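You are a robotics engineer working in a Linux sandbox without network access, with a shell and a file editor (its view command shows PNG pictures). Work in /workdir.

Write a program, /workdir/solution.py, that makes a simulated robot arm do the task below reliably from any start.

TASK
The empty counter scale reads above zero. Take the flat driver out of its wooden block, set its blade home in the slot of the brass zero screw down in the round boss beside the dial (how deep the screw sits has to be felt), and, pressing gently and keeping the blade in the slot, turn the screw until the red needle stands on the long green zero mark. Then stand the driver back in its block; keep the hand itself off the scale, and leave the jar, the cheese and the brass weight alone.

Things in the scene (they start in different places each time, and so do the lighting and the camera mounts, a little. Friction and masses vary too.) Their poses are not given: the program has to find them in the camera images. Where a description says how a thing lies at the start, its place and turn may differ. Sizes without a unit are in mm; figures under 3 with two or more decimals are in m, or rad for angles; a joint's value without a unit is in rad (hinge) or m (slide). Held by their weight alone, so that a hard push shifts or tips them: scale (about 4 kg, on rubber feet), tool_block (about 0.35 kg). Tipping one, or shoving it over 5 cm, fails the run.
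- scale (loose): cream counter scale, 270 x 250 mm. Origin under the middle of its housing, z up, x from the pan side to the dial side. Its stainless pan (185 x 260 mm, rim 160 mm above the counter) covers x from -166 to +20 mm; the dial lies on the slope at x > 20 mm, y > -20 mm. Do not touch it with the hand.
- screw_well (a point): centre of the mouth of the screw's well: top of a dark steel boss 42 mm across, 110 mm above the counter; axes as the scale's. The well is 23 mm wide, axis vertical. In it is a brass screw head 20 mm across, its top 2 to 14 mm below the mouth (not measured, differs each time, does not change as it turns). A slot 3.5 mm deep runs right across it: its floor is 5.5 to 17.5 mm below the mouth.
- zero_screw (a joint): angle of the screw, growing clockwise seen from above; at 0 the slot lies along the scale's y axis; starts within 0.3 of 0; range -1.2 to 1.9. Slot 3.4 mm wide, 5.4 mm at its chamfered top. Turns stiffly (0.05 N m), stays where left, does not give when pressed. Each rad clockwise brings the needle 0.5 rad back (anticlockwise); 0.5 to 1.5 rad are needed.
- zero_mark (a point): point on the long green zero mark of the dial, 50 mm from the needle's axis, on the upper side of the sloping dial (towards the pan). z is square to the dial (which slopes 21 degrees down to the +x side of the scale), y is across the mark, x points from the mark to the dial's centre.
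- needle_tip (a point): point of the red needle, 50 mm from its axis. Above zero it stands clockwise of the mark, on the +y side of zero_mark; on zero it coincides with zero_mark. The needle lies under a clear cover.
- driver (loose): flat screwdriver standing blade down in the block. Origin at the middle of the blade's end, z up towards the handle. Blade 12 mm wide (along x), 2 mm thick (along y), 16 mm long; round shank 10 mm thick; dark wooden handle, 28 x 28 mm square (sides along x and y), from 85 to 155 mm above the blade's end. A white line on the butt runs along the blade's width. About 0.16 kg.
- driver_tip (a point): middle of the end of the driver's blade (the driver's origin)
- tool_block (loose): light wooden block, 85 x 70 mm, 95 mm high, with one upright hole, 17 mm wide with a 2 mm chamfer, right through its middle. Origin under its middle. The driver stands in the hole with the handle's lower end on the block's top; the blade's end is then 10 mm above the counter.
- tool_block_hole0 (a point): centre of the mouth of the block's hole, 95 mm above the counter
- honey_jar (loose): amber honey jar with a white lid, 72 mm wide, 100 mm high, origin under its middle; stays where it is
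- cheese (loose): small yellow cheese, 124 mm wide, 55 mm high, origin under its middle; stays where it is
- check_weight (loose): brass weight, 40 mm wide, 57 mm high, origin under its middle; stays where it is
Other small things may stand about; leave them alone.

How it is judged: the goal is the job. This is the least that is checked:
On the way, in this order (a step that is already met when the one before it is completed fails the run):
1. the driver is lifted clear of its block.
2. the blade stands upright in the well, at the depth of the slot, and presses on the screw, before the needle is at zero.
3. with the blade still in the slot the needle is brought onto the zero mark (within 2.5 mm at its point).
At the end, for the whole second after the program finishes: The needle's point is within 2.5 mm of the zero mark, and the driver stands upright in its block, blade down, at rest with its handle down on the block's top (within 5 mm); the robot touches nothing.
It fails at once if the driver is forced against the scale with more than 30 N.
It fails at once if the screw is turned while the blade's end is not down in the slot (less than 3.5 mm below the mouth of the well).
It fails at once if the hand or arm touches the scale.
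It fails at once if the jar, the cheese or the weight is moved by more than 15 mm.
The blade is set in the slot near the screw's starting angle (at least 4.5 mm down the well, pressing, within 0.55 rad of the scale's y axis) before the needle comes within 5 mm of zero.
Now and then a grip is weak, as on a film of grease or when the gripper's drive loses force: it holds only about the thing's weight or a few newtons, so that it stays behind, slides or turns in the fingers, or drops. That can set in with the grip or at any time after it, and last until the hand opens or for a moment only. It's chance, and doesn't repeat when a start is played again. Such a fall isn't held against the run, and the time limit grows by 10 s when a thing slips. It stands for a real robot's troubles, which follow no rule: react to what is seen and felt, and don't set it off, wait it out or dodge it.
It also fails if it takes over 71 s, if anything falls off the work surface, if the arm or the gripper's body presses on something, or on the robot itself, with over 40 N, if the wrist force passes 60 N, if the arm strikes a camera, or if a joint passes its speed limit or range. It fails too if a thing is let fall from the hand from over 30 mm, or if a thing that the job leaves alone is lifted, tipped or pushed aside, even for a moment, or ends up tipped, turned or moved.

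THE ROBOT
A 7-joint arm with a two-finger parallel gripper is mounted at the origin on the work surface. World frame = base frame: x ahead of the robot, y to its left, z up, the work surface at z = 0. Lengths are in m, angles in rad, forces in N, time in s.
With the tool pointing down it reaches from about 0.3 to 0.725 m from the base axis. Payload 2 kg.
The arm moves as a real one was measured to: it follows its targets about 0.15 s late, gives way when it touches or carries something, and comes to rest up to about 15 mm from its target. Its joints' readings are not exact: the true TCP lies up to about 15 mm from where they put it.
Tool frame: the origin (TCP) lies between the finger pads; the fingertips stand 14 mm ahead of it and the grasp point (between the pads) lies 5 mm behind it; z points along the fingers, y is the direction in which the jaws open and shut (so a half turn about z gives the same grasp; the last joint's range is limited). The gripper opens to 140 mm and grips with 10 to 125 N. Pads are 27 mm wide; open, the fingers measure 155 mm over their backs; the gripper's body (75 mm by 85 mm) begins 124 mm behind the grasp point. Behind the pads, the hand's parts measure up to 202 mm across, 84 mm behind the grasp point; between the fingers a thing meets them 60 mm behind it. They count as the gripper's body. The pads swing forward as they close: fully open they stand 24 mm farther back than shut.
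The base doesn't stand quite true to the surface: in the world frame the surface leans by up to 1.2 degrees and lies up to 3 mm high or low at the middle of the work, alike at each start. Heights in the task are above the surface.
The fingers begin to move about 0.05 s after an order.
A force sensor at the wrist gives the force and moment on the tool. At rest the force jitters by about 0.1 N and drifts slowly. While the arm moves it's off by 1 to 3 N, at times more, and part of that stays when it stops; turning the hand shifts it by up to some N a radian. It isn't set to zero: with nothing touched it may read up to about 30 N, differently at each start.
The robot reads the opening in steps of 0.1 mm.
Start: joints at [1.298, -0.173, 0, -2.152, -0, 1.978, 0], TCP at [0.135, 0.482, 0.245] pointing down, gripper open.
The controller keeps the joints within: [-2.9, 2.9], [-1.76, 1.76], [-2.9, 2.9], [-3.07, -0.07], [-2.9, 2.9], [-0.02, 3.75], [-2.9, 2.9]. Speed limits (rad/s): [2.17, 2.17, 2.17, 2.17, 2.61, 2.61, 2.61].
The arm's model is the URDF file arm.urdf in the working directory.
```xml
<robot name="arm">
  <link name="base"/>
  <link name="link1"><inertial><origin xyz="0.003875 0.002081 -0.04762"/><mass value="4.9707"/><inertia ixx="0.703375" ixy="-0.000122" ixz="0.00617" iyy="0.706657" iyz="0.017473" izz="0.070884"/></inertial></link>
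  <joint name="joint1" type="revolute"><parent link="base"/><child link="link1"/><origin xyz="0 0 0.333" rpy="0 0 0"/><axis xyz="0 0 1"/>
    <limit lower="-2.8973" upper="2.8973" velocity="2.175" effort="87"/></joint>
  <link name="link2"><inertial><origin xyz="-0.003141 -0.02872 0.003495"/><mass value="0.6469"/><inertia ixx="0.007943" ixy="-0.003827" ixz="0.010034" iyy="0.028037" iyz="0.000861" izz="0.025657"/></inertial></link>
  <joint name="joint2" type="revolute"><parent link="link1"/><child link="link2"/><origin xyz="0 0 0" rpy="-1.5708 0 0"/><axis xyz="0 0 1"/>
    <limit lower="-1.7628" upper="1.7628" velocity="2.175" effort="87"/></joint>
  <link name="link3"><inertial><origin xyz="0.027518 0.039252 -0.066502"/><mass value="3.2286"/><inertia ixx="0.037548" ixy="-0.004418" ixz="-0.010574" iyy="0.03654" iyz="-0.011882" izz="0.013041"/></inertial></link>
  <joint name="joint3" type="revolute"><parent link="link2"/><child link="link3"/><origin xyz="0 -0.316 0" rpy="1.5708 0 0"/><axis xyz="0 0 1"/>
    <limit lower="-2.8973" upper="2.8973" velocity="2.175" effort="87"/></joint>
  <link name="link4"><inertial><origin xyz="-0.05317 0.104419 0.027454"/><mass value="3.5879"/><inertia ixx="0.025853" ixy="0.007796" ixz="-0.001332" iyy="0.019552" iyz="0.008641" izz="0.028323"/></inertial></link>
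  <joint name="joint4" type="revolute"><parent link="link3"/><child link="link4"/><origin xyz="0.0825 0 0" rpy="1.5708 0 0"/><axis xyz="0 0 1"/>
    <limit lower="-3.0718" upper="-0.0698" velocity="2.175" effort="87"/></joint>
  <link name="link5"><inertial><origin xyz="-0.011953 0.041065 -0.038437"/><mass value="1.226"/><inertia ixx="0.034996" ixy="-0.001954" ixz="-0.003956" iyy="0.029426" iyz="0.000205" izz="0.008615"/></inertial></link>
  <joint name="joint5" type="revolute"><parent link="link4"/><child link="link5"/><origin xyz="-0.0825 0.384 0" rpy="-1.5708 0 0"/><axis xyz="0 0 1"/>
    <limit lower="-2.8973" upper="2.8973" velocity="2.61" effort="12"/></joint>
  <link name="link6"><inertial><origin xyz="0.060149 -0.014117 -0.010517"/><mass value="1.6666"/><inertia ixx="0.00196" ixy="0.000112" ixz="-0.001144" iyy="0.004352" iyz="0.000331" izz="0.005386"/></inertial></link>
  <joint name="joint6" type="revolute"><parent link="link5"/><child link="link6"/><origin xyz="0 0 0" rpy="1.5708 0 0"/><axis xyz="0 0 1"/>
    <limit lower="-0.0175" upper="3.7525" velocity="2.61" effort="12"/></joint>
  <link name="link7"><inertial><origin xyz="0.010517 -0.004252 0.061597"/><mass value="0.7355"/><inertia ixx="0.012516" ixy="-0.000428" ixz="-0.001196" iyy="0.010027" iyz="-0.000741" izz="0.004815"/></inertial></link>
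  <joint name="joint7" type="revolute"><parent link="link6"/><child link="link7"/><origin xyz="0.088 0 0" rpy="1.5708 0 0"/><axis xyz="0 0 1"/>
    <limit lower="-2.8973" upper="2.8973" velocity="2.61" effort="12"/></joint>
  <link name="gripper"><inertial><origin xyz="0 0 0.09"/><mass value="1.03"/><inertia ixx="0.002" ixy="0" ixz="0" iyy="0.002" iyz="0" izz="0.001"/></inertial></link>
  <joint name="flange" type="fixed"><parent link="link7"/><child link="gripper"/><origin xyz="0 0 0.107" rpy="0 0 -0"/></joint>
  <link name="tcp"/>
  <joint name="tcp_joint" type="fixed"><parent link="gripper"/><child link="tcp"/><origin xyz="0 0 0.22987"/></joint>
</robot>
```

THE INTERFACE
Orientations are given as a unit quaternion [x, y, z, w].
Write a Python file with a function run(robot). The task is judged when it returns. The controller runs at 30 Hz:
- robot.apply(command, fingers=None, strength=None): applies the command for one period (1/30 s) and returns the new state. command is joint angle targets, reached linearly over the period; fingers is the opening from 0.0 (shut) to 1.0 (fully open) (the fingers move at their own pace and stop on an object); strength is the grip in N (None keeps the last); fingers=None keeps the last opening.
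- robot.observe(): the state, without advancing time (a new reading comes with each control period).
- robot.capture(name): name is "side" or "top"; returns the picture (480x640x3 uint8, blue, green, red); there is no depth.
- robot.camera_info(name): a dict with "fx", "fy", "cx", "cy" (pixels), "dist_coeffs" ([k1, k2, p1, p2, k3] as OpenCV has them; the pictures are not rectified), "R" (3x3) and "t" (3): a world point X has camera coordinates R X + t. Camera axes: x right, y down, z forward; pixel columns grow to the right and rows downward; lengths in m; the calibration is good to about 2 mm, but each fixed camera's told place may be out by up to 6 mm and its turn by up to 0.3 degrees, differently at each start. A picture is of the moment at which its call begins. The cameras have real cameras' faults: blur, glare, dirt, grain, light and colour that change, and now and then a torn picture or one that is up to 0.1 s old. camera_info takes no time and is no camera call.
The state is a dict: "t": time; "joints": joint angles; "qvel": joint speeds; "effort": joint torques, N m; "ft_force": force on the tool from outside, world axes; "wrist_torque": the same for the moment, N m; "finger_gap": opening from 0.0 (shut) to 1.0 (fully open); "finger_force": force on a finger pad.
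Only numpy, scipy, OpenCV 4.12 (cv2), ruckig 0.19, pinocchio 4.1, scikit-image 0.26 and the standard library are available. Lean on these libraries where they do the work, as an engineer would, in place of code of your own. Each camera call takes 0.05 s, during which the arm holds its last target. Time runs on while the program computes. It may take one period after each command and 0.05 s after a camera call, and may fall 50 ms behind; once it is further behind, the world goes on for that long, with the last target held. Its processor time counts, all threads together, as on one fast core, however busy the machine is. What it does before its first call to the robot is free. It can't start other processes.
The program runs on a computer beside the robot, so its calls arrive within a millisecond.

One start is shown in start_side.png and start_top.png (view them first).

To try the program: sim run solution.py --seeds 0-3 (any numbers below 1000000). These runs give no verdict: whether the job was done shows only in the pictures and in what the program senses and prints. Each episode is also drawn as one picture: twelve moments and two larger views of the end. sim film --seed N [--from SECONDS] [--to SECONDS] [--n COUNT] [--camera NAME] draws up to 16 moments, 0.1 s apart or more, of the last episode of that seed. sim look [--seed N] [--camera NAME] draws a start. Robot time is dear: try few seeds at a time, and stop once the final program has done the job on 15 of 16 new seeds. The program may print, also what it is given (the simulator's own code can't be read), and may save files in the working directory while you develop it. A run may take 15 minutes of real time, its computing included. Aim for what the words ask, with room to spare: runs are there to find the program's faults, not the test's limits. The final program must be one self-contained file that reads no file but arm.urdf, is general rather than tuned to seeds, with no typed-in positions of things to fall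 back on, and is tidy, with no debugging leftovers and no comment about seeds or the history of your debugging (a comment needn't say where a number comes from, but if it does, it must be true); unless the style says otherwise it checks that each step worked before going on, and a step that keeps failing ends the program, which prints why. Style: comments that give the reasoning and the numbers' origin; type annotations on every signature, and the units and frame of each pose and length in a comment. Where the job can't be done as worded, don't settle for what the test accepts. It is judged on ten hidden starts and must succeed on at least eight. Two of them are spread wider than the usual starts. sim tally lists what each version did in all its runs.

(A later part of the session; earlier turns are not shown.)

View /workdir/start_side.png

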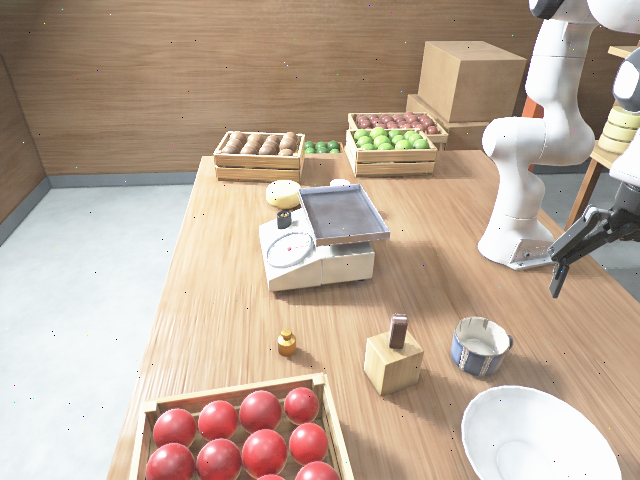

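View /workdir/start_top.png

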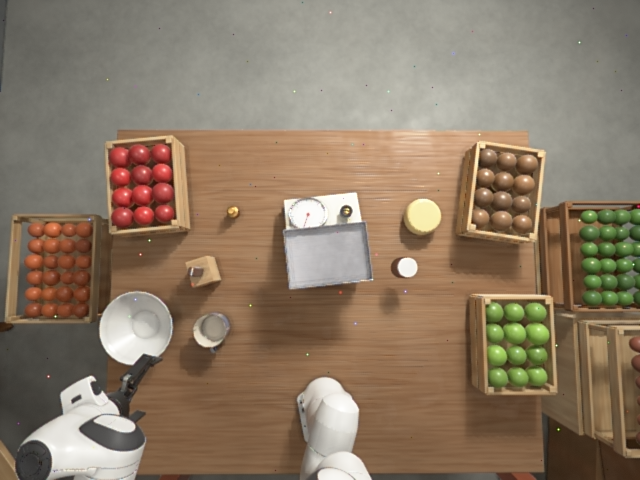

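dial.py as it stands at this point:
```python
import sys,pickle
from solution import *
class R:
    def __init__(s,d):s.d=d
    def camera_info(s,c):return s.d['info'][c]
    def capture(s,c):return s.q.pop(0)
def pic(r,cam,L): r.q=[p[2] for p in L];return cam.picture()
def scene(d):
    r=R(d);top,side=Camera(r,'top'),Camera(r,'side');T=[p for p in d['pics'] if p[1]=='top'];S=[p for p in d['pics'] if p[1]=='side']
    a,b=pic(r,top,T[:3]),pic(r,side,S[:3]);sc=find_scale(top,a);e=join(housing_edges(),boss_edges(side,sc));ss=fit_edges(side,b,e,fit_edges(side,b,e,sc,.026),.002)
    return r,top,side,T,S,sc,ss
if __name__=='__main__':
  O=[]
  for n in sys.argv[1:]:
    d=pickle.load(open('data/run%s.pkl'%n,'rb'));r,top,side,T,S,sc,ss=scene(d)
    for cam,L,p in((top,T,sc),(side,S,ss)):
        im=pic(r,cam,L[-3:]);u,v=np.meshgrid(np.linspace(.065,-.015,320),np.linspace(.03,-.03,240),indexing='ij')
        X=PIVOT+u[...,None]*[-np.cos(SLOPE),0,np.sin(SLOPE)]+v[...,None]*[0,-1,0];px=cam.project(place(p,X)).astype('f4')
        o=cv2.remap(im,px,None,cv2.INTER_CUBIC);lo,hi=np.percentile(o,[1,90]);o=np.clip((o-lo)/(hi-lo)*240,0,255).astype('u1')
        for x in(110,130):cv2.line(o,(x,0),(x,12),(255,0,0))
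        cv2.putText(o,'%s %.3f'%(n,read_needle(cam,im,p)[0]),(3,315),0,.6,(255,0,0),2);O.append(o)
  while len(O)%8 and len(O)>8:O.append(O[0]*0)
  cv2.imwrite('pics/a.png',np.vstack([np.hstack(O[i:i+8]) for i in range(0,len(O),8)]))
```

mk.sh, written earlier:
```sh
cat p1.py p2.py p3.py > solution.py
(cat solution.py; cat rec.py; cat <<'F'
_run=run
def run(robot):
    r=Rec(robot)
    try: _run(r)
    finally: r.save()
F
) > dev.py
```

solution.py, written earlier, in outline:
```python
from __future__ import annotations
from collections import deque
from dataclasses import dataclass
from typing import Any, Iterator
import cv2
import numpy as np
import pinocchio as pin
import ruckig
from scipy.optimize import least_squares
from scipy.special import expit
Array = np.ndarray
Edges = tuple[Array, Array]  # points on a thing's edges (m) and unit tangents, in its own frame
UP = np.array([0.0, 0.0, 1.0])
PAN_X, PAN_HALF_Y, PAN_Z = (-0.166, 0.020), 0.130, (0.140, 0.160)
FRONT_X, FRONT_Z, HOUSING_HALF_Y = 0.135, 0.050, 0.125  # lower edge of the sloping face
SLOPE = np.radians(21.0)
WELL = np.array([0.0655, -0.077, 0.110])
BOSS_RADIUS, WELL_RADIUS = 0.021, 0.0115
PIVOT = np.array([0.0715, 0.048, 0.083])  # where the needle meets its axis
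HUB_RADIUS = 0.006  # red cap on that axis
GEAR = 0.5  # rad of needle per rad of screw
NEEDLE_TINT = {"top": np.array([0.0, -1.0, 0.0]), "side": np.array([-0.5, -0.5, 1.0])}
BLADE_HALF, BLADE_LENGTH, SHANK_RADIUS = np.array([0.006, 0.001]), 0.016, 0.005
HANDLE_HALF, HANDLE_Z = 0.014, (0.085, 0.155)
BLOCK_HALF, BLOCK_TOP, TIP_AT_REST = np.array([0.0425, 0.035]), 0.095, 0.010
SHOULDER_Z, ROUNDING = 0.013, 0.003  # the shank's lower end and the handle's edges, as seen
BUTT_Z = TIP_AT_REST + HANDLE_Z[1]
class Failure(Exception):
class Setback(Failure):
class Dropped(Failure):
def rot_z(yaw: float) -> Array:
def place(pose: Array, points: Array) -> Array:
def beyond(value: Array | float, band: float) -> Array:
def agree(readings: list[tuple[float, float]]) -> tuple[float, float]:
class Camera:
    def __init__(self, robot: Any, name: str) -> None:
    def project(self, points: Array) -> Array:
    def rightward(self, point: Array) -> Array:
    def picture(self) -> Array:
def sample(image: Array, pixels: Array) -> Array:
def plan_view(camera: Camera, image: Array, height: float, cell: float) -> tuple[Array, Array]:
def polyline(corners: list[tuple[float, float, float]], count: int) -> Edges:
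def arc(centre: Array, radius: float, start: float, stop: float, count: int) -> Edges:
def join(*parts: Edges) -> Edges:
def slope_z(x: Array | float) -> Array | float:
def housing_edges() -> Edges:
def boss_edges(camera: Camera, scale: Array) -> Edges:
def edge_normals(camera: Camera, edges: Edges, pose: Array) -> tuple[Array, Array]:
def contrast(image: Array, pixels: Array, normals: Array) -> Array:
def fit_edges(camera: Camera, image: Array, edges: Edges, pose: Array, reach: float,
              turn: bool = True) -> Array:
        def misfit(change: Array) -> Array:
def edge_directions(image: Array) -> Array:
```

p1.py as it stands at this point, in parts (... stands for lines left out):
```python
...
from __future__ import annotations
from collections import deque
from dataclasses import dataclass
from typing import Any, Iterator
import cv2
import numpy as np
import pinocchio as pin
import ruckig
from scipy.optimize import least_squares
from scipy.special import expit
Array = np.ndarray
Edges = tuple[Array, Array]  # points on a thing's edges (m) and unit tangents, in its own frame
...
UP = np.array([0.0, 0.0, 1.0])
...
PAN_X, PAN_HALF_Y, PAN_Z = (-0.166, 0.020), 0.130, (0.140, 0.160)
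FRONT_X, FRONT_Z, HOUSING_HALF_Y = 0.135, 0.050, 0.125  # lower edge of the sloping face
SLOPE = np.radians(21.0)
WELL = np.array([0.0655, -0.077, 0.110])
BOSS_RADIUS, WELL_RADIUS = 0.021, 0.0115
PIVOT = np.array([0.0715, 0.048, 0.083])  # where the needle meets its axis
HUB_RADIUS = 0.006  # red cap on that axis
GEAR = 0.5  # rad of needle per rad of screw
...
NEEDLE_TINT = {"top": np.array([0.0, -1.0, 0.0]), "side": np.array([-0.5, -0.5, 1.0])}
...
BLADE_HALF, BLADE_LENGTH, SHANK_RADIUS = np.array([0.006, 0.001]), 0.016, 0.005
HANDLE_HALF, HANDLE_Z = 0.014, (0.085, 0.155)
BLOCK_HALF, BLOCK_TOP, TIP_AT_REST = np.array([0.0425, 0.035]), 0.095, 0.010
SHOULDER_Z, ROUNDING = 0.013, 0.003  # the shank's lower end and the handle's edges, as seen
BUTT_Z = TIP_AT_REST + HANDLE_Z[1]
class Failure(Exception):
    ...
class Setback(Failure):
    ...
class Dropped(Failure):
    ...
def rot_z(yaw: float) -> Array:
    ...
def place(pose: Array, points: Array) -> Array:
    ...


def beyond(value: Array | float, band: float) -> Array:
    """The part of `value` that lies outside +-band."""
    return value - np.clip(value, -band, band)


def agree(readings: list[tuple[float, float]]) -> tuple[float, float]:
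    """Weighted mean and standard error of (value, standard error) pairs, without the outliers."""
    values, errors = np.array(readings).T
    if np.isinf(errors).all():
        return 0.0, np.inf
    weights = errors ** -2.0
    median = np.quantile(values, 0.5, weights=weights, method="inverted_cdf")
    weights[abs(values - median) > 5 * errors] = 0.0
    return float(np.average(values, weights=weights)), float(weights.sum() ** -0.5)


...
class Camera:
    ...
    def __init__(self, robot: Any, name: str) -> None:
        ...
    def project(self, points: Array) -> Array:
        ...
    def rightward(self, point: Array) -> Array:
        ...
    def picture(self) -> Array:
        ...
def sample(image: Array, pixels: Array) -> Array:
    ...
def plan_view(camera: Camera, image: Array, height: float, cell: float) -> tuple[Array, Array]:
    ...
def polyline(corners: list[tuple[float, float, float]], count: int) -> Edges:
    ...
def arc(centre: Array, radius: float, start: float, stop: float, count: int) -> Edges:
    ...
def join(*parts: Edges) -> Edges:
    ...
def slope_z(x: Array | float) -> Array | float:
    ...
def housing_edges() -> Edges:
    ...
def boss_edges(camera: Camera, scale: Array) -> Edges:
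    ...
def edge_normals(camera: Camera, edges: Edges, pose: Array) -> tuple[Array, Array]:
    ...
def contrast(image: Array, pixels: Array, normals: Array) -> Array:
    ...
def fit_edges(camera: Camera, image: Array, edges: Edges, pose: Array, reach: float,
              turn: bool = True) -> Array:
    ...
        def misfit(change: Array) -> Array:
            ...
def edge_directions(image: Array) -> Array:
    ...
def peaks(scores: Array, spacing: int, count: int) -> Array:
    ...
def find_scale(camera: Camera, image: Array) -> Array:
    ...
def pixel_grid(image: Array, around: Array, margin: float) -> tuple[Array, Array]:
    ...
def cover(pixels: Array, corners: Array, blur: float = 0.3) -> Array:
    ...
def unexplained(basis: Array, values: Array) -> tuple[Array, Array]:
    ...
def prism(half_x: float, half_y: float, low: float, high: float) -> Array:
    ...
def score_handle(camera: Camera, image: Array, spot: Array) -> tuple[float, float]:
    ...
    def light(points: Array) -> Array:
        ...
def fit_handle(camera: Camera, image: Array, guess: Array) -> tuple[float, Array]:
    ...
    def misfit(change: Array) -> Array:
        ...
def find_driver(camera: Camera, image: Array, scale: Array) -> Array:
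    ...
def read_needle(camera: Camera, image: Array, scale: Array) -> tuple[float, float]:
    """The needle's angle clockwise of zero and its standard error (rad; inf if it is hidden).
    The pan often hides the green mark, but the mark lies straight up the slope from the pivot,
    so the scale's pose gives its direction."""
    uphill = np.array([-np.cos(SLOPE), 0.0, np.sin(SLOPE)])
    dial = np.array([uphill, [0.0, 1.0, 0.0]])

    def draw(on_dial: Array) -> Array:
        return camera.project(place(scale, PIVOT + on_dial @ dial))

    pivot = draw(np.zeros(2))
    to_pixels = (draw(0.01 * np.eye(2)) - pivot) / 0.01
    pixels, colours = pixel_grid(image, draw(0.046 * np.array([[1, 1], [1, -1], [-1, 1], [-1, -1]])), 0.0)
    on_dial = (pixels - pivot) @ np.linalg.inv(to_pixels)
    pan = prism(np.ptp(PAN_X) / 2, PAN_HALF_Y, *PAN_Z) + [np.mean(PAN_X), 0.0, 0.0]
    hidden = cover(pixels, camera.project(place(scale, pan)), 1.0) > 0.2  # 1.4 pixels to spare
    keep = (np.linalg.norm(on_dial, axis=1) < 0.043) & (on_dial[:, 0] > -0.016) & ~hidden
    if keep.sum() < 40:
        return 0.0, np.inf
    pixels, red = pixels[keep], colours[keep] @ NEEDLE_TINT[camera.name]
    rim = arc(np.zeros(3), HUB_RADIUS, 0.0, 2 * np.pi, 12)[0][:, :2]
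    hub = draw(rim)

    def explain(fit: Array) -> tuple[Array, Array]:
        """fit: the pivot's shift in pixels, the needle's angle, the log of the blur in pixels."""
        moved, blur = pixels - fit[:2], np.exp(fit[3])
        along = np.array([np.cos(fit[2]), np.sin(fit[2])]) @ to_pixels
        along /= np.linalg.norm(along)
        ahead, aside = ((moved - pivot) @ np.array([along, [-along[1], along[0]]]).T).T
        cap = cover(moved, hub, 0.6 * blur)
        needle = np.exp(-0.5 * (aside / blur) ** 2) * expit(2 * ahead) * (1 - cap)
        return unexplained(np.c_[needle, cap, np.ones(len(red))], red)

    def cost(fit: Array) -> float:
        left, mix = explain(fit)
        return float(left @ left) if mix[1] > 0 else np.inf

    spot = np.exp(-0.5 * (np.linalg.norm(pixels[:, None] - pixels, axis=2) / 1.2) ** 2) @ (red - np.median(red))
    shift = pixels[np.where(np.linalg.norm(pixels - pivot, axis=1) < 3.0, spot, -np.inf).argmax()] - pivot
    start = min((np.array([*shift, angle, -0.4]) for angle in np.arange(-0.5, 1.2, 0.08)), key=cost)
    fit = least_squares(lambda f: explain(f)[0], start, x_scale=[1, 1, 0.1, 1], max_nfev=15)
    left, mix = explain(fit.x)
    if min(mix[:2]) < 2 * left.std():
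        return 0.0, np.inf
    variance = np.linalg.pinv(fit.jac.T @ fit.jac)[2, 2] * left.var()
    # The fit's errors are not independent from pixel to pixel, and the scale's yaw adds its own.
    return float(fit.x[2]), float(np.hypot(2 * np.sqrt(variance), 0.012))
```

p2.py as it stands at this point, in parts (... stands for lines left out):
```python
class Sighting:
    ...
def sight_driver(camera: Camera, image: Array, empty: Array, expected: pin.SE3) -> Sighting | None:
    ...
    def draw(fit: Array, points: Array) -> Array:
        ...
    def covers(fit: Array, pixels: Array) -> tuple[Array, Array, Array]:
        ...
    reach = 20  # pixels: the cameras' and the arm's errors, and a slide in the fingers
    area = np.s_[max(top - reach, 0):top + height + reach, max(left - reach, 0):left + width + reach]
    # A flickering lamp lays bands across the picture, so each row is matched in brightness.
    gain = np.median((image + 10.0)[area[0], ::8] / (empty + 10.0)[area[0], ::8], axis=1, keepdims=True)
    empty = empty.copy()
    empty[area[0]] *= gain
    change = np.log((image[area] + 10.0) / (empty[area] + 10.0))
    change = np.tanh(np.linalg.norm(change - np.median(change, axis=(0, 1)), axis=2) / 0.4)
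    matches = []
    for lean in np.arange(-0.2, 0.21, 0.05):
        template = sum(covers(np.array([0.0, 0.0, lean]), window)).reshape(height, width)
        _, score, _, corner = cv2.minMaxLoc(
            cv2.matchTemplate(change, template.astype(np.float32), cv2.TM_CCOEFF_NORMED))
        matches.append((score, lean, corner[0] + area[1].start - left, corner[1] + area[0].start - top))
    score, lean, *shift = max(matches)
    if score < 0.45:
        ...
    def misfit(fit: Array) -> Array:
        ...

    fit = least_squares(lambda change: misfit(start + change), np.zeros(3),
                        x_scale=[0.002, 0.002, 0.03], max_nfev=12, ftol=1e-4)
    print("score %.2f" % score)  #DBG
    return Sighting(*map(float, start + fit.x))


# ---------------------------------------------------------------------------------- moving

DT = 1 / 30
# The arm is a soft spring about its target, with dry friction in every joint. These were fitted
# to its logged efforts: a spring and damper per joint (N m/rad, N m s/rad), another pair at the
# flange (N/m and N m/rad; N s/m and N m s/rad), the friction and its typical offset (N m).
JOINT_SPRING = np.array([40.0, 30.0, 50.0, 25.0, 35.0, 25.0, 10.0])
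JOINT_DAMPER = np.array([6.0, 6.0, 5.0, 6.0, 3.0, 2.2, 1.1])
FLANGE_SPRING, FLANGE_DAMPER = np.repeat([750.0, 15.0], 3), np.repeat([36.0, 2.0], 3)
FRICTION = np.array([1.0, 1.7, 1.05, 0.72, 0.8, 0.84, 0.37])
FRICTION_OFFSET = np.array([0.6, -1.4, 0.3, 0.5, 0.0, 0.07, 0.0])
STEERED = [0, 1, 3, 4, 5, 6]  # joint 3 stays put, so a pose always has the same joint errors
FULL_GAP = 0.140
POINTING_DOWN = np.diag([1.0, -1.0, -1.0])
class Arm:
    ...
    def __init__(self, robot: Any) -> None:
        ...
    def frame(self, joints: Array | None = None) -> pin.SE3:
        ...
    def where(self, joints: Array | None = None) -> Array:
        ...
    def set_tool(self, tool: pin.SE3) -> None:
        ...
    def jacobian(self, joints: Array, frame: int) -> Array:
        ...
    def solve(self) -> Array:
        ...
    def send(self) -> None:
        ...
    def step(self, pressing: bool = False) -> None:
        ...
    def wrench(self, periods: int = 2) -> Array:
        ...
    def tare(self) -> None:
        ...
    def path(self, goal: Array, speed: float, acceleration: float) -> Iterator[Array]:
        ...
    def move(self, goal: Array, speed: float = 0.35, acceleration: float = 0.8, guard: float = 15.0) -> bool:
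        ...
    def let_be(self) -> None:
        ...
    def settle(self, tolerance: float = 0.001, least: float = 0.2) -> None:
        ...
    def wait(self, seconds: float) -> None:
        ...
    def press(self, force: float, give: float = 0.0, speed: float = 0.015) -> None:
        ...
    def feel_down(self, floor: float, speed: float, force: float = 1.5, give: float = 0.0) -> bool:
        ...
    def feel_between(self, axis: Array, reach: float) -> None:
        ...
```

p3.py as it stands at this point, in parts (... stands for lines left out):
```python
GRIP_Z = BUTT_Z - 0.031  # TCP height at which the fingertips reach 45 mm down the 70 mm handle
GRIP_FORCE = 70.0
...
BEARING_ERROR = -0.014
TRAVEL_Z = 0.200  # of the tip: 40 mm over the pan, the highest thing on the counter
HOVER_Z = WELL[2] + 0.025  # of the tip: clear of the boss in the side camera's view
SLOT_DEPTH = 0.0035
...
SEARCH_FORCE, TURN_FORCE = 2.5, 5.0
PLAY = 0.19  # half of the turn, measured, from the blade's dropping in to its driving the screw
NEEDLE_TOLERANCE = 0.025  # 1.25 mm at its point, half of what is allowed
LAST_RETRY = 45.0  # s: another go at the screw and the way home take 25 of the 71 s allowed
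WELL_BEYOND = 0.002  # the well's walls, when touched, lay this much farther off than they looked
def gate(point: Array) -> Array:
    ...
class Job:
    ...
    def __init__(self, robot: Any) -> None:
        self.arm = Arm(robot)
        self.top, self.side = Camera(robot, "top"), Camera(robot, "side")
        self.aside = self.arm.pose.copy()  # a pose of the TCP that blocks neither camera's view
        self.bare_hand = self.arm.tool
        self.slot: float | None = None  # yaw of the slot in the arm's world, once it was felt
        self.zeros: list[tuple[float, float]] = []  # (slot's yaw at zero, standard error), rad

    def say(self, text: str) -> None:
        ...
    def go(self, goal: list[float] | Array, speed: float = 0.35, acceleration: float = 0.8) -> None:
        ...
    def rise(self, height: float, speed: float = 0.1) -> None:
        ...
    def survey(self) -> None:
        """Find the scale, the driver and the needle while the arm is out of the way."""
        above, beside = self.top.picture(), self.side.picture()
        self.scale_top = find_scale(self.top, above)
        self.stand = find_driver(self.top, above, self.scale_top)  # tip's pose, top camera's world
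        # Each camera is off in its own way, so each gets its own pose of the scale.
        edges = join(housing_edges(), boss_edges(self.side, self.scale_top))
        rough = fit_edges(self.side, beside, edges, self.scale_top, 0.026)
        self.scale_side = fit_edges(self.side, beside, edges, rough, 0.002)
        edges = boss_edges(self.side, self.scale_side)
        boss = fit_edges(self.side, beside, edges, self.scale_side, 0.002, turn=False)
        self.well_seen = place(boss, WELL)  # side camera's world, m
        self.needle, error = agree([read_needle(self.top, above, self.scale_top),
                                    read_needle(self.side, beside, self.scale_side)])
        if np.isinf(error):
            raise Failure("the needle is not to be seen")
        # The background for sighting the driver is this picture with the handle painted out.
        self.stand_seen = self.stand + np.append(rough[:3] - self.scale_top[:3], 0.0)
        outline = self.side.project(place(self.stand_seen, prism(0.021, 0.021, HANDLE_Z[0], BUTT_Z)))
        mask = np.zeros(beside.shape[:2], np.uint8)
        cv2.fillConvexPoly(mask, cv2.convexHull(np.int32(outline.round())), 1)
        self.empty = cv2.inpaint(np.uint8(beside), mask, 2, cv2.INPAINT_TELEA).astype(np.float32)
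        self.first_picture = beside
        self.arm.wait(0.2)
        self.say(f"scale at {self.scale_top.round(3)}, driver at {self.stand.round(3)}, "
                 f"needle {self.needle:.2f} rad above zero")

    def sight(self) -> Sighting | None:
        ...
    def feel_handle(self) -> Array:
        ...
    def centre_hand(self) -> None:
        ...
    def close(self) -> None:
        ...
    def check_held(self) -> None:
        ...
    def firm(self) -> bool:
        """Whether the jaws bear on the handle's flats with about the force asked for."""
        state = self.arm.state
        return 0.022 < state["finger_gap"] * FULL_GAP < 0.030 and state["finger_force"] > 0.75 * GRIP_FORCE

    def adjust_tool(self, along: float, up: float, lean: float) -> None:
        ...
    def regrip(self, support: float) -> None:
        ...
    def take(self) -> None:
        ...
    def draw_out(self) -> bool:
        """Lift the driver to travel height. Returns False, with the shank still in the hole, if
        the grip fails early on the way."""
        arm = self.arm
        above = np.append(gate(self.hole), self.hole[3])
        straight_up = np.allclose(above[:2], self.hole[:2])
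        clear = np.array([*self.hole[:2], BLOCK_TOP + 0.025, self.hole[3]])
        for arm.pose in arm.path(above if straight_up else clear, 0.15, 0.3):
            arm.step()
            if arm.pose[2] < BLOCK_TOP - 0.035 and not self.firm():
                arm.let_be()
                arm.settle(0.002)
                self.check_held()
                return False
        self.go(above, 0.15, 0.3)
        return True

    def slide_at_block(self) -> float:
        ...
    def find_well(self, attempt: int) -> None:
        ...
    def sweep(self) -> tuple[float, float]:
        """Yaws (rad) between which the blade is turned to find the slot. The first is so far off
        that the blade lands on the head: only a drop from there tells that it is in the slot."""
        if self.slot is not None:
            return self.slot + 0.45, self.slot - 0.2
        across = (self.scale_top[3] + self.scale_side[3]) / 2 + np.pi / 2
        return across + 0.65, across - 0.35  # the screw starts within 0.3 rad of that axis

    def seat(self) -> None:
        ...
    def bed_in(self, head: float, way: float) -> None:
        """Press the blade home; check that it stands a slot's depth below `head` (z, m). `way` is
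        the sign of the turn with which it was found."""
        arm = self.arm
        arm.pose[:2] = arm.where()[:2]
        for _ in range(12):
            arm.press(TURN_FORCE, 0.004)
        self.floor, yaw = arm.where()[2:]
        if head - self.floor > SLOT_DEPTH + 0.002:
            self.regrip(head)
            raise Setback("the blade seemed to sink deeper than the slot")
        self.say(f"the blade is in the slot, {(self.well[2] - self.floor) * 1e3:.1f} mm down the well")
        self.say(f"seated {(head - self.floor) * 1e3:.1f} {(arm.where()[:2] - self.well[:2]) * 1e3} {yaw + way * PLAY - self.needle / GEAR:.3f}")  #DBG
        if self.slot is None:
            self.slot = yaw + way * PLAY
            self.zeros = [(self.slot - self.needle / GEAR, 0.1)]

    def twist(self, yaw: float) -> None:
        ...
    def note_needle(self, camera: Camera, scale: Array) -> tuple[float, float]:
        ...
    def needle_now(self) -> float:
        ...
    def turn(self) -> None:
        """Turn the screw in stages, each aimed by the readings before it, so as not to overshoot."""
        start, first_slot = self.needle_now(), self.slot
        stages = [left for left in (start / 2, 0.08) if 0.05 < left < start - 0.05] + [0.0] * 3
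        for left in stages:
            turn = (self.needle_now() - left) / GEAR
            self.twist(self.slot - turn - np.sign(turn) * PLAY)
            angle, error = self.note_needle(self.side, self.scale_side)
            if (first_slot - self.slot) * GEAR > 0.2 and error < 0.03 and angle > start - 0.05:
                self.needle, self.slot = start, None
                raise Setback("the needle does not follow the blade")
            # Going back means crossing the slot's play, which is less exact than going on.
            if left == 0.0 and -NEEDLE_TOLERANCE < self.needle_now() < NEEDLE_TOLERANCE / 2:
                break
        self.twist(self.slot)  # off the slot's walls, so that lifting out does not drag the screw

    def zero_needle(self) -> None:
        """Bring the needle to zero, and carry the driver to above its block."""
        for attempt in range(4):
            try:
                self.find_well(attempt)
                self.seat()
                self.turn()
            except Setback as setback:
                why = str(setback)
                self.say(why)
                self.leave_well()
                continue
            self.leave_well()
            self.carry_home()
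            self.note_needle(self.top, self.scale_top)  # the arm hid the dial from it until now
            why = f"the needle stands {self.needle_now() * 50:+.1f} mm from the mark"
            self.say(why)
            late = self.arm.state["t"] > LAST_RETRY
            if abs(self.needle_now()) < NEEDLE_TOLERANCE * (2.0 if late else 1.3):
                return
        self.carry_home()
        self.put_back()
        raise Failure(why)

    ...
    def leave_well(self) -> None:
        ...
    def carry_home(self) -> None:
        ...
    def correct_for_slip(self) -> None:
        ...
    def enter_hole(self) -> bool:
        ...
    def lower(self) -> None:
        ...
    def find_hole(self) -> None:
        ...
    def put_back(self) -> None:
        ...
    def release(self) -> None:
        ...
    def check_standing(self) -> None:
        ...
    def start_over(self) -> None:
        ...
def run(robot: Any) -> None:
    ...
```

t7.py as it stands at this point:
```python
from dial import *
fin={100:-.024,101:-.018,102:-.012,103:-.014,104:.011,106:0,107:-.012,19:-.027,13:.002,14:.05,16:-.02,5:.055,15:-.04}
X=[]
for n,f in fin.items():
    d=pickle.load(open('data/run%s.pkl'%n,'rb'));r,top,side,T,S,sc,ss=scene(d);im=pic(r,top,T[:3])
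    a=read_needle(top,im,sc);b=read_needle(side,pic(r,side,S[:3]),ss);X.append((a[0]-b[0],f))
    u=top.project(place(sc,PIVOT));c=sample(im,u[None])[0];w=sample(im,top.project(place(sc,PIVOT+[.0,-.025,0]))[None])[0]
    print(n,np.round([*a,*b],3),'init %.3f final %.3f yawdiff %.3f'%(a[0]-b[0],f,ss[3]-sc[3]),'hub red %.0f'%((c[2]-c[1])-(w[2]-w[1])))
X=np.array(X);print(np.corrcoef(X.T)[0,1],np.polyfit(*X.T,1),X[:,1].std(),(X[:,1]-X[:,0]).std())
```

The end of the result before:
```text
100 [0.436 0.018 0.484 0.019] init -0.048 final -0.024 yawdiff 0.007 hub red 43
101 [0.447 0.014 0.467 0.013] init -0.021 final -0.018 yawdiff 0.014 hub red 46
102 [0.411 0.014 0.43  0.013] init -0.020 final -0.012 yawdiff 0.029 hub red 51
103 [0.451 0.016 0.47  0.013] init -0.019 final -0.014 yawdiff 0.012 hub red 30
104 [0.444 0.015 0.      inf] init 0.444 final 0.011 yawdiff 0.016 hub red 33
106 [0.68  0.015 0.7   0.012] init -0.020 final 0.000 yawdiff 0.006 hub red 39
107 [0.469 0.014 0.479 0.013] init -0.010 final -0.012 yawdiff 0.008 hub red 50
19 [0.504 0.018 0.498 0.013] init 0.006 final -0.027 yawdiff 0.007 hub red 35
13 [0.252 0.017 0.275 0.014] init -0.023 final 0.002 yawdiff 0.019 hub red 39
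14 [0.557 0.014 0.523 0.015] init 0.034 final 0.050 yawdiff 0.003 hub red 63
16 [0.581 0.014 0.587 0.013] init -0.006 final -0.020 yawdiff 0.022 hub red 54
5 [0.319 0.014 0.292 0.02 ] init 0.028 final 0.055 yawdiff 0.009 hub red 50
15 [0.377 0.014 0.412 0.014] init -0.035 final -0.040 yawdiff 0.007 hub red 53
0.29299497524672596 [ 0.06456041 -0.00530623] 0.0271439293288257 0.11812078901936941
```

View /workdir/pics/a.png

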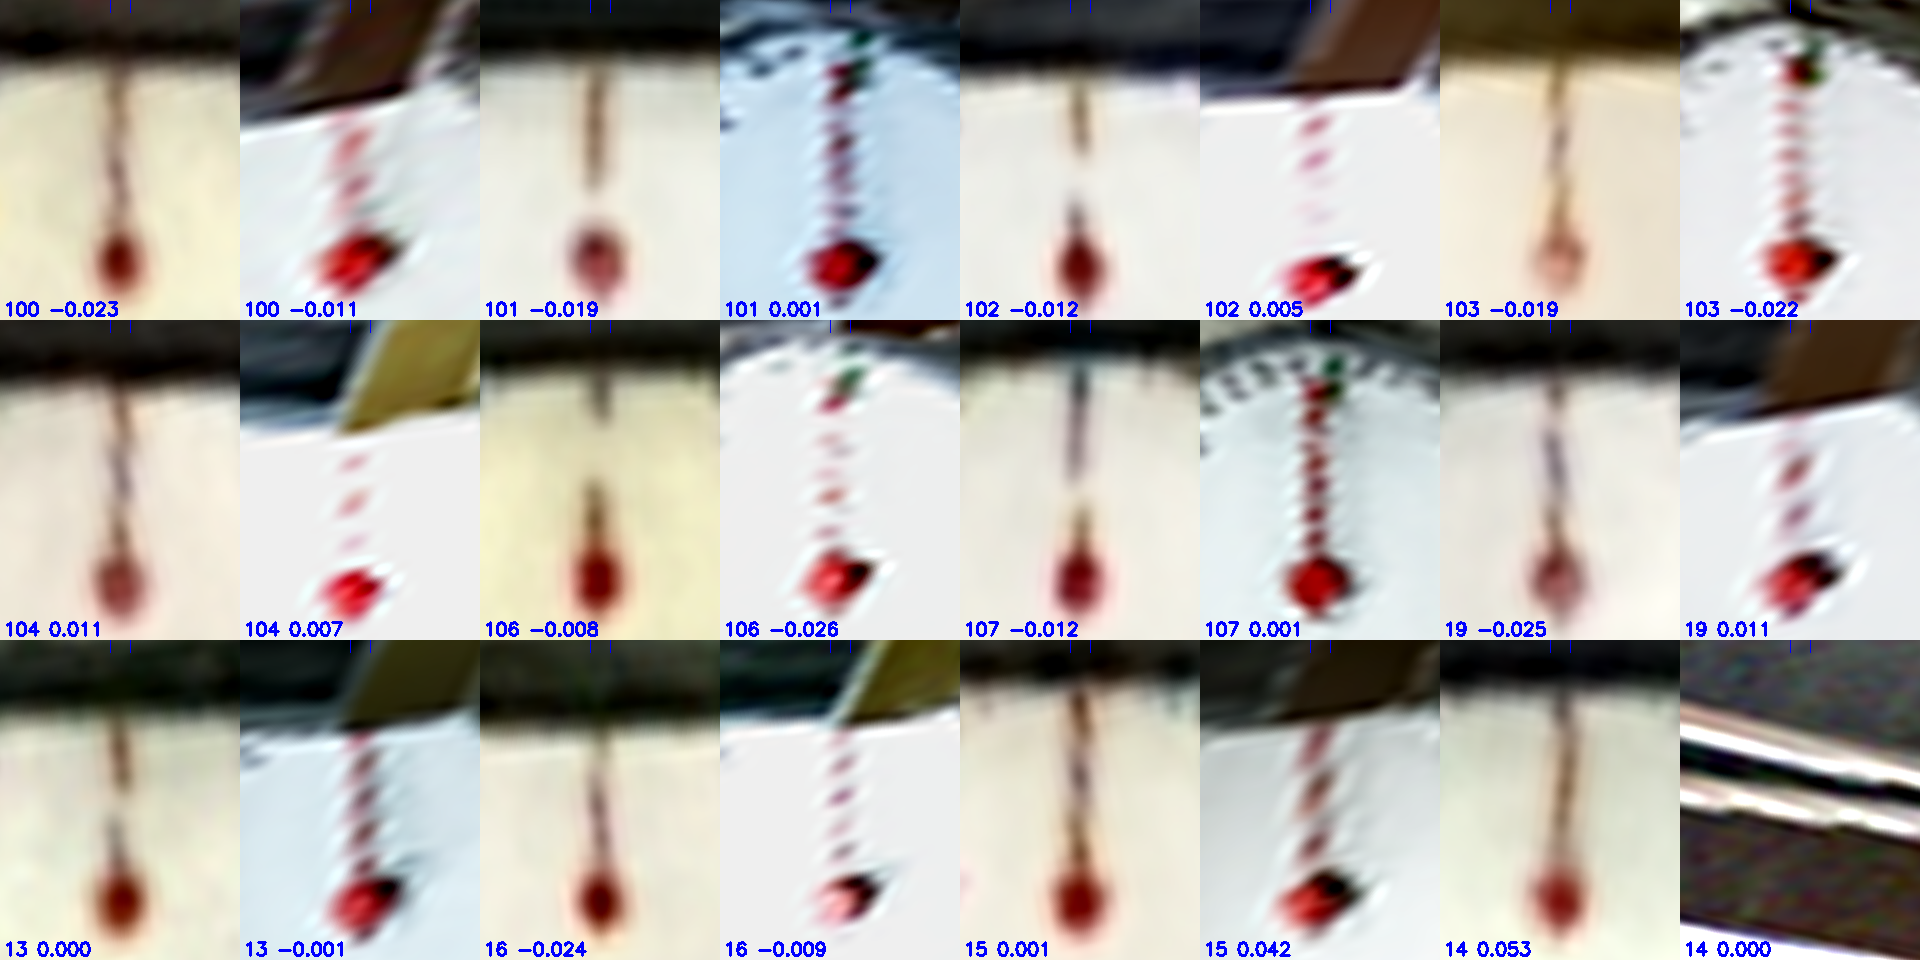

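```bash
cd /workdir; export OMP_NUM_THREADS=1 OPENBLAS_NUM_THREADS=1; python3 - <<'E'
def rep(s,a,b):
    assert a in s,a
    return s.replace(a,b)
s=open('p1.py').read()
a=s.index("def agree(");b=s.index("# ------------")
s=s[:a]+s[b:]
s=rep(s,'''    if min(mix[:2]) < 2 * left.std():
        return 0.0, np.inf
''','''    tint = colours[keep, 2] - colours[keep, 1]
    hub_is_red = tint[cover(pixels - fit.x[:2], hub).argmax()] > np.median(tint) + 5.0
    if DIAG is not None: DIAG.append((fit.x, mix, left.std(), hub_is_red))  #DBG
    if not hub_is_red or min(mix[:2]) < left.std() or np.hypot(*fit.x[:2]) > 3.0:
        return 0.0, np.inf
''')
s=rep(s,"UP = np","DIAG = None  #DBG\nUP = np")
open('p1.py','w').write(s)

s=open('p2.py').read()
a=s.index("    matches = []\n");b=s.index("# ------------")
s=s[:a]+'''    leans = np.arange(-0.25, 0.26, 0.05)
    templates = (sum(covers(np.array([0.0, 0.0, lean]), window)).reshape(height, width) for lean in leans)
    scores = np.array([cv2.matchTemplate(change, np.float32(t), cv2.TM_CCOEFF_NORMED) for t in templates])
    origin = np.zeros(3)
    to_pixels = np.array([draw(0.01 * axis, origin) - draw(origin, origin) for axis in np.eye(3)[:2]]) / 0.01

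    def refine(start: Array) -> tuple[float, Array]:
        """Draw the driver over the background, in colours of its own. Returns the share of the
        picture's change that this leaves unexplained, and the fit."""
        pixels, colours = pixel_grid(image, draw(start, frame), 0.0)
        behind = empty[pixels[:, 1], pixels[:, 0]]
        # The arm shades the scene, so the ground's brightness may vary down the window.
        rows = np.interp(pixels[:, 1], pixels[[0, -1], 1], [0.0, 3.0])
        bands = np.clip(1 - abs(rows[:, None] - np.arange(4)), 0.0, None)

        def left_over(driver: Array, ground: Array) -> Array:
            return np.concatenate([unexplained(np.c_[driver, ground * behind[:, k:k + 1]], colours[:, k])[0]
                                   for k in range(3)])

        def misfit(step: Array) -> Array:
            blade, shank, handle = covers(start + step, pixels)
            tip, butt = draw(start + step, np.array([origin, 0.1 * UP]))
            across = (pixels - tip) @ ((butt - tip)[::-1] * [1, -1]) / np.linalg.norm(butt - tip)
            shades = np.c_[blade, shank, shank * across, shank * rows, shank * rows ** 2, handle, handle * across]
            return left_over(shades, (1 - blade - shank - handle)[:, None] * bands)

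        fit = least_squares(misfit, origin, x_scale=[0.002, 0.002, 0.03], max_nfev=12, ftol=1e-3)
        return fit.fun.var() / left_over(bands[:, :0], bands).var(), start + fit.x

    # A dark finger can match the outline as well as a handle that is the colour of the wall.
    fits = []
    for row, column in peaks(scores.max(0), 2, 3):
        shift = np.array([column + area[1].start - left, row + area[0].start - top])
        fits.append(refine(np.append(shift @ np.linalg.inv(to_pixels), leans[scores[:, row, column].argmax()])))
        if fits[-1][0] < 0.1:
            break
    share, fit = min(fits, key=lambda pair: pair[0], default=(1.0, origin))
    print("score", np.round([f[0] for f in fits], 2))  #DBG
    return Sighting(*map(float, fit)) if share < 0.45 else None


'''+s[b:]
s=rep(s,"axis=2) / 0.4)","axis=2) / 0.25)")
open('p2.py','w').write(s)

s=open('p3.py').read()
s=rep(s,"        self.zeros: list[tuple[float, float]] = []  # (slot's yaw at zero, standard error), rad\n",
"""        self.needle, self.doubt = 0.0, 1.0  # the needle's angle above zero and its standard error
        self.side_bias = 0.0  # what the side camera reads the needle too high by, rad
""")
a=s.index("        self.needle, error = agree");b=s.index("        # The background for sighting")
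s=s[:a]+'''        # From the side, the hub's shading shifts the pivot and so every reading by up to 0.05 rad.
        # The top camera is free of that, but cannot see the dial while the blade is in the slot.
        from_top, from_side = read_needle(self.top, above, self.scale_top), read_needle(self.side, beside, self.scale_side)
        if max(from_top[1], from_side[1]) < 0.04 and abs(from_side[0] - from_top[0]) < 0.08:
            self.side_bias = 0.8 * (from_side[0] - from_top[0])
        self.needle, self.doubt = min(from_top, from_side, key=lambda reading: reading[1]) if from_top[1] > 0.04 else from_top
        self.say(f"needle {np.round([*from_top, *from_side], 3)}")  #DBG
        if self.doubt > 0.1:
            raise Failure("the needle is not to be seen")
'''+s[b:]
s=rep(s,"0.022 < state[\"finger_gap\"] * FULL_GAP < 0.030","0.022 < state[\"finger_gap\"] * FULL_GAP < 0.032")
s=rep(s,"Whether the jaws bear on the handle's flats with","Whether the jaws bear on the handle with")
s=rep(s,'''        straight_up = np.allclose(above[:2], self.hole[:2])
        clear = np.array([*self.hole[:2], BLOCK_TOP + 0.025, self.hole[3]])
        for arm.pose in arm.path(above if straight_up else clear, 0.15, 0.3):''','''        # Far out, the arm loses 2 mm of height for each mm of reach.
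        height = max(TRAVEL_Z - 1.2 * np.linalg.norm(above[:2] - self.hole[:2]), BLOCK_TOP + 0.015)
        for arm.pose in arm.path(np.array([*self.hole[:2], height, self.hole[3]]), 0.15, 0.3):''').replace("Far out, the arm loses 2 mm of height for each mm of reach.","Straight up as far as the arm reaches, in case the driver hangs lower than thought.")
s=rep(s,"self.slot + 0.45, self.slot - 0.2","self.slot + 0.55, self.slot - 0.3")
s=rep(s,''' {yaw + way * PLAY - self.needle / GEAR:.3f}")''','''")''')
a=s.index("        if self.slot is None:\n            self.slot = yaw");b=s.index("    def zero_needle")
s=s[:a]+'''        if self.slot is None or abs(yaw + way * PLAY - self.slot) > PLAY:
            self.slot = yaw + way * PLAY
            self.slot_doubt = 0.1

    def twist(self, yaw: float) -> None:
        """Turn the seated blade to `yaw` (rad), pressing gently and following the screw sideways,
        and keep count of where that leaves the slot and the needle. Stops short after a slip."""
        arm = self.arm
        rest = 6  # periods for the arm to catch up
        while rest:
            left = yaw - arm.pose[3]
            rest -= abs(left) < 1e-6
            arm.pose[3] += np.sign(left) * min(abs(left), DT * np.clip(4 * abs(left), 0.1, 0.6))
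            arm.press(TURN_FORCE, 0.004)
            _, _, height, blade = arm.where()
            if height > self.floor + 0.0015:
                raise Setback("the blade is climbing out of the slot")
            # The slot's floor does not give, so a hand that sinks is sliding down the handle.
            if height < self.floor - 0.002 or not self.firm():
                self.regrip(self.floor)
                for _ in range(10):
                    arm.press(TURN_FORCE, 0.004)
                self.floor = arm.where()[2]
                self.slot_doubt = 0.2  # the handle may now sit turned in the jaws
                return
            dragged = float(beyond(blade - self.slot, PLAY))
            self.slot += dragged
            self.needle += GEAR * dragged

    def weigh_in(self, angle: float, error: float) -> None:
        """Blend a reading of the needle and its standard error (rad) with the count kept so far.
        Earlier readings matter, as the pan hides more of the needle when it nears zero; but if
        the two disagree, the count has been upset and the reading wins."""
        if abs(angle - self.needle) > 2.5 * np.hypot(error, self.doubt):
            self.doubt = 0.2
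        gain = self.doubt ** 2 / (self.doubt ** 2 + error ** 2)
        self.say(f"needle {angle:.3f} +- {error:.3f} count {self.needle:.3f} gain {gain:.2f}")  #DBG
        self.needle += gain * (angle - self.needle)
        self.doubt *= np.sqrt(1 - gain)

    def read_from_side(self) -> None:
        """Update the needle's angle from the side camera."""
        angle, error = read_needle(self.side, self.side.picture(), self.scale_side)
        self.weigh_in(angle - self.side_bias, error)

    def read_from_top(self) -> None:
        """Update the needle's angle from the top camera, and learn of the side camera's bias."""
        before = self.needle
        self.doubt = max(self.doubt, 0.018)  # that bias is common to all the earlier readings
        self.weigh_in(*read_needle(self.top, self.top.picture(), self.scale_top))
        if abs(before - self.needle) < 0.06:
            self.side_bias += before - self.needle

    def turn(self) -> None:
        """Turn the screw in stages, each aimed by the readings before it, so as not to overshoot."""
        self.read_from_side()
        start, first_slot = self.needle, self.slot
        for _ in range(9):
            # Going back means crossing the slot's play, which is less exact than going on.
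            if -NEEDLE_TOLERANCE < self.needle < NEEDLE_TOLERANCE / 2:
                self.twist(self.slot)  # off the slot's walls, lest lifting out drag the screw
                return
            aim = self.needle / 2 if self.needle > 0.25 else 0.08 if self.needle > 0.14 else 0.0
            turn = (self.needle - aim) / GEAR
            self.doubt = np.hypot(self.doubt, GEAR * self.slot_doubt)
            self.slot_doubt = 0.012  # once the blade bears on the slot's wall, they turn as one
            self.twist(self.slot - turn - np.sign(turn) * PLAY)
            self.read_from_side()
            if (first_slot - self.slot) * GEAR > 0.2 and self.needle > start - 0.05:
                self.slot = None
                raise Setback("the needle does not follow the blade")
        raise Setback("the needle will not settle on zero")

'''+s[b:]
s=rep(s,"self.note_needle(self.top, self.scale_top)  # the arm hid the dial from it until now","self.read_from_top()")
s=s.replace("self.needle_now()","self.needle")
s=rep(s,"once it was felt\n","once it was felt\n        self.slot_doubt = 0.0  # standard error of that, rad\n")
s=rep(s,"(2.0 if late else 1.3)","(2.0 if late else 1.1)")
open('p3.py','w').write(s)
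E
sh mk.sh; python3 sv.py 3 5 13 14 15 16 19 100 103 106 107| paste - - ; cat > t8.py <<'E'
from dial import *
import solution
solution.DIAG=D=[]
np.set_printoptions(precision=2,suppress=True)
for n in(5,14,104,105,106):
    d=pickle.load(open('data/run%s.pkl'%n,'rb'));r,top,side,T,S,sc,ss=scene(d)
    for cam,L,p in((side,S,ss),(top,T,sc)):
      for k in range(0,len(L),3):
        D.clear();a=read_needle(cam,pic(r,cam,L[k:k+3]),p);print(n,cam.name,'%.1f'%L[k][0],'%.3f %.3f'%a,*(D[0] if D else []))
E
python3 t8.py
```

```text
score [0.31 0.58 0.48]	3 [ -2.395 -36.988  -0.045]
score [0.13 0.2  0.53]	5 [ 5.366e+00 -8.444e+00  2.000e-03]
score [0.1  0.75 0.29]	5 [ -3.792 -10.286   0.019]
score [0.13 0.89 3.43]	5 [ -2.986 -10.772   0.013]
score [0.14 0.56 0.51]	5 [ 7.67  -8.636 -0.021]
score [0.11 0.68 0.41]	13 [-3.083 -2.652  0.008]
score [0.12 1.74 2.04]	13 [ 5.270e-01 -6.631e+00 -3.000e-03]
score [0.08]	13 [-1.068e+00 -7.438e+00  1.000e-03]
score [0.11 0.4  0.4 ]	13 [-4.87  -2.612  0.   ]
score [0.11 0.42 0.73]	14 [ 2.0250e+00 -1.1153e+01  6.0000e-03]
score [0.07]	14 [-6.605 -9.95   0.018]
score [0.08]	14 [-7.482 -9.549  0.018]
score [0.08]	14 [ 8.42e-01 -1.10e+01  9.00e-03]
score [0.07]	15 [ 8.843 -8.959 -0.016]
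score [0.11 0.64 0.35]	15 [-3.6300e-01 -1.1283e+01 -5.0000e-03]
score [0.14 0.42 0.26]	15 [ -0.74  -11.285  -0.   ]
score [0.08]	15 [ 8.127e+00 -8.964e+00 -8.000e-03]
score [0.27 0.64 0.79]	16 [ -8.9   -12.093   0.05 ]
score [0.04]	16 [-3.8200e-01 -1.1591e+01 -7.0000e-03]
score [0.04]	16 [-3.5510e+00 -1.0526e+01  1.0000e-03]
score [0.28 0.59 0.81]	16 [-11.991 -10.994   0.047]
score [0.26 0.8  0.8 ]	19 [ 7.415 -7.249 -0.015]
score [0.07]	19 [ -5.397 -19.128   0.024]
score [0.07]	19 [-9.6960e+00 -1.5204e+01  9.0000e-03]
score [0.19 0.75 0.83]	19 [ 2.2720e+00 -2.0169e+01 -1.9000e-02]
score [0.09]	100 [  3.699 -11.125  -0.031]
score [0.12 1.14 0.48]	100 [-4.8730e+00 -1.1205e+01 -3.0000e-03]
score [0.11 0.19 0.98]	100 [-7.1590e+00 -1.0031e+01 -4.0000e-03]
score [0.09]	100 [  2.529 -12.161  -0.036]
score [0.17 0.42 0.49]	103 [  8.973 -10.327  -0.011]
score [0.07]	103 [ -1.083 -11.657   0.016]
score [0.07]	103 [-9.7300e-01 -1.0525e+01 -6.0000e-03]
score [0.22 0.42 0.57]	103 [  9.265 -11.01   -0.04 ]
score [0.17 0.35]	106 [ 1.1931e+01 -1.1367e+01 -1.0000e-02]
score [0.09]	106 [ -2.038 -10.833   0.022]
score [0.09]	106 [-2.445 -8.173  0.016]
score [0.2  0.31 0.66]	106 [ 1.1048e+01 -1.1037e+01 -1.1000e-02]
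score [0.21 0.6  0.68]	107 [-9.939e+00 -2.445e+00 -3.000e-03]
score [0.15 0.99 0.3 ]	107 [-2.872 -6.558 -0.012]
score [0.12 0.96 0.84]	107 [-2.733e+00 -6.991e+00 -1.000e-03]
score [0.25 0.49 0.61]	107 [-1.0354e+01 -1.8100e+00  5.0000e-03]
5 side 0.0 0.292 0.020 [ 0.26 -0.2   0.29 -1.17] [13.28 79.7  -0.06] 3.67830699922134 True
5 side 11.8 0.287 0.023 [ 0.28 -0.17  0.29 -1.13] [10.21 76.11 -0.07] 3.5172445430600763 True
5 side 14.7 0.287 0.023 [ 0.28 -0.17  0.29 -1.11] [10.95 78.02 -0.08] 3.6304406634918522 True
5 side 16.8 0.289 0.021 [ 0.27 -0.18  0.29 -1.15] [11.45 76.44 -0.07] 3.5298950605426294 True
5 side 26.5 0.129 0.036 [ 0.4  -0.19  0.13 -0.91] [ 4.97 83.86 -0.11] 2.925570618172337 True
5 side 28.6 0.071 0.019 [ 0.33 -0.17  0.07 -1.04] [15.1  83.07 -0.1 ] 3.6452765587299254 True
5 side 29.6 0.072 0.020 [ 0.34 -0.17  0.07 -1.02] [15.44 84.44 -0.1 ] 3.7941214072195404 True
5 side 30.5 0.050 0.020 [ 0.27 -0.21  0.05 -1.1 ] [10.65 79.3  -0.07] 3.218384347767046 True
5 side 31.1 0.015 0.043 [ 0.31 -0.18  0.02 -0.99] [ 4.67 82.55 -0.06] 3.2634602782169146 True
5 side 36.2 0.021 0.041 [ 0.29 -0.19  0.02 -1.04] [ 4.55 78.95 -0.05] 3.1224237393254515 True
5 side 42.5 0.021 0.039 [ 0.28 -0.18  0.02 -1.09] [ 4.71 77.37 -0.05] 3.1068931224383625 True
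5 top 0.0 0.319 0.014 [ 0.01  0.03  0.32 -0.26] [  60.66  143.61 -234.08] 3.565297523882078 True
5 top 35.7 0.075 0.014 [-0.01  0.06  0.08 -0.34] [  61.89  142.1  -229.87] 4.065765659335091 True
14 side 0.0 0.523 0.015 [ 0.97 -0.23  0.52 -1.3 ] [25.37 64.62 -0.08] 4.277511605394601 True
14 side 13.1 0.539 0.017 [ 1.3  -0.43  0.54 -1.74] [38.89 55.54  0.69] 5.772947076691267 True
14 side 16.2 0.522 0.015 [ 0.95 -0.23  0.52 -1.34] [25.27 61.64 -0.07] 4.2492087330785155 True
14 side 18.3 0.525 0.017 [ 1.19 -0.25  0.53 -1.04] [18.53 63.31 -0.15] 4.33449801659986 True
14 side 27.0 0.258 0.016 [ 0.91 -0.16  0.26 -1.29] [18.19 62.43 -0.03] 3.878204771053686 True
14 side 28.4 0.083 0.017 [ 0.98 -0.27  0.08 -1.1 ] [16.49 66.46 -0.1 ] 3.6031661596872886 True
14 side 29.4 0.000 inf [ 0.91 -0.22  0.63 -1.  ] [-1.02 69.46  0.2 ] 3.5925697939090933 True
14 side 34.6 0.039 0.026 [ 0.89 -0.35  0.04 -1.17] [15.   60.02  0.97] 6.331625999020184 True
14 side 42.3 0.000 inf [ 3.18 -2.01  2.01  1.34] [7.77 5.77 2.61] 4.525047657041514 False
14 top 0.0 0.557 0.014 [ 0.01 -0.09  0.56 -0.32] [  61.96  136.75 -228.92] 4.945277189112207 True
14 top 34.2 0.053 0.018 [-0.01 -0.08  0.05 -0.03] [  59.79  118.2  -184.16] 6.852195876192699 True
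104 side 0.0 0.000 inf [-0.95 -0.01 -0.35 -1.24] [-1.63 82.5   0.17] 2.427035785122314 True
104 side 11.3 0.443 0.016 [-0.99 -0.04  0.44 -1.1 ] [12.72 95.19 -0.05] 2.8431782800816863 True
104 side 14.5 0.447 0.016 [-1.01 -0.06  0.45 -1.12] [13.98 98.69 -0.03] 2.9469104514856803 True
104 side 16.6 0.000 inf [-0.98 -0.03 -0.52 -1.08] [-2.05 94.21  0.32] 2.941056621263783 True
104 side 25.5 0.225 0.016 [-1.   -0.03  0.23 -1.19] [14.02 97.18 -0.11] 2.777547104896661 True
104 side 26.8 0.095 0.013 [-1.26  0.01  0.09 -1.78] [20.92 92.93  0.12] 2.375571092498177 True
104 side 27.9 0.004 0.014 [-1.25  0.01  0.   -1.79] [19.89 93.89  0.13] 2.3780453099656222 True
104 side 33.1 0.000 inf [-1.28  0.06 -0.53 -2.39] [-0.48 83.02  0.32] 2.4599099095629073 True
104 side 39.5 0.007 0.014 [-1.28  0.    0.01 -1.79] [20.67 95.65  0.12] 2.3040951345964458 True
104 top 0.0 0.444 0.015 [ 0.19 -0.4   0.44 -0.08] [  52.19  102.53 -163.7 ] 4.141544295756031 True
104 top 32.7 0.011 0.015 [ 0.16 -0.48  0.01 -0.12] [  47.02   99.56 -156.53] 3.672253097074152 True
105 side 0.0 0.619 0.014 [-0.01 -0.41  0.62 -0.98] [ 40.07 112.59  -0.15] 4.418117553301062 True
105 side 13.8 0.620 0.014 [-0.   -0.42  0.62 -0.97] [ 40.86 113.49  -0.18] 4.690373324757949 True
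105 side 16.6 0.618 0.014 [-0.01 -0.4   0.62 -0.99] [ 39.78 111.01  -0.15] 4.4374421921355935 True
105 side 18.8 0.618 0.014 [-0.   -0.41  0.62 -0.99] [ 40.61 111.75  -0.15] 4.517436985108137 True
105 side 27.4 0.331 0.014 [-0.16 -0.57  0.33 -1.05] [ 30.91 107.57  -0.13] 3.638104737432509 True
105 side 29.1 0.072 0.018 [-0.24 -0.45  0.07 -0.88] [ 17.25 108.37  -0.14] 3.5285525950307584 True
105 side 30.1 -0.001 0.015 [-0.16 -0.5  -0.   -0.95] [ 23.08 110.54  -0.07] 3.469616553816238 True
105 side 35.0 -0.002 0.016 [-0.18 -0.49 -0.   -0.9 ] [ 21.21 111.87  -0.08] 3.5045230423165963 True
105 side 41.6 0.000 0.016 [-0.19 -0.5   0.   -0.91] [ 23.16 113.74  -0.14] 3.5801309006532365 True
105 top 0.0 0.644 0.014 [-0.03 -0.26  0.64 -0.46] [  29.61   73.2  -252.73] 2.0857512502335056 True
105 top 34.6 0.000 inf [-0.02 -0.14  1.18 -0.4 ] [  -2.73  103.56 -249.43] 2.295608842033662 True
106 side 0.0 0.700 0.012 [-0.1  -0.48  0.7  -1.43] [55.44 96.48 -0.94] 2.868682114272233 True
106 side 11.7 0.696 0.012 [-0.08 -0.43  0.7  -1.71] [57.01 89.27  0.01] 2.8710594768965114 True
106 side 15.3 0.697 0.012 [-0.09 -0.44  0.7  -1.6 ] [55.46 91.55 -0.51] 2.8459471320111858 True
106 side 17.4 0.697 0.012 [-0.09 -0.44  0.7  -1.6 ] [55.44 91.16 -0.5 ] 2.86693458203586 True
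106 side 25.9 0.332 0.015 [-0.07 -0.33  0.33 -1.22] [28.6  95.97 -0.16] 3.7705792789426753 True
106 side 27.6 0.074 0.016 [-0.08 -0.29  0.07 -1.15] [20.65 95.94 -0.26] 3.1434172188755327 True
106 side 28.6 -0.031 0.025 [-0.06 -0.31 -0.03 -0.85] [  9.48 105.1   -0.92] 2.8324303394618564 True
106 side 34.2 -0.030 0.021 [-0.07 -0.29 -0.03 -0.95] [ 13.01 101.2   -0.29] 3.1066037823005725 True
106 side 40.6 -0.026 0.020 [-0.08 -0.31 -0.03 -0.94] [ 14.34 104.43  -0.77] 3.080691787828479 True
106 top 0.0 0.680 0.015 [ 0.29 -0.1   0.68 -0.05] [  40.71   88.01 -136.95] 3.167777107553756 True
106 top 33.8 -0.008 0.020 [ 0.16 -0.09 -0.01  0.01] [  26.56   93.7  -133.4 ] 4.333921322645008 True
```

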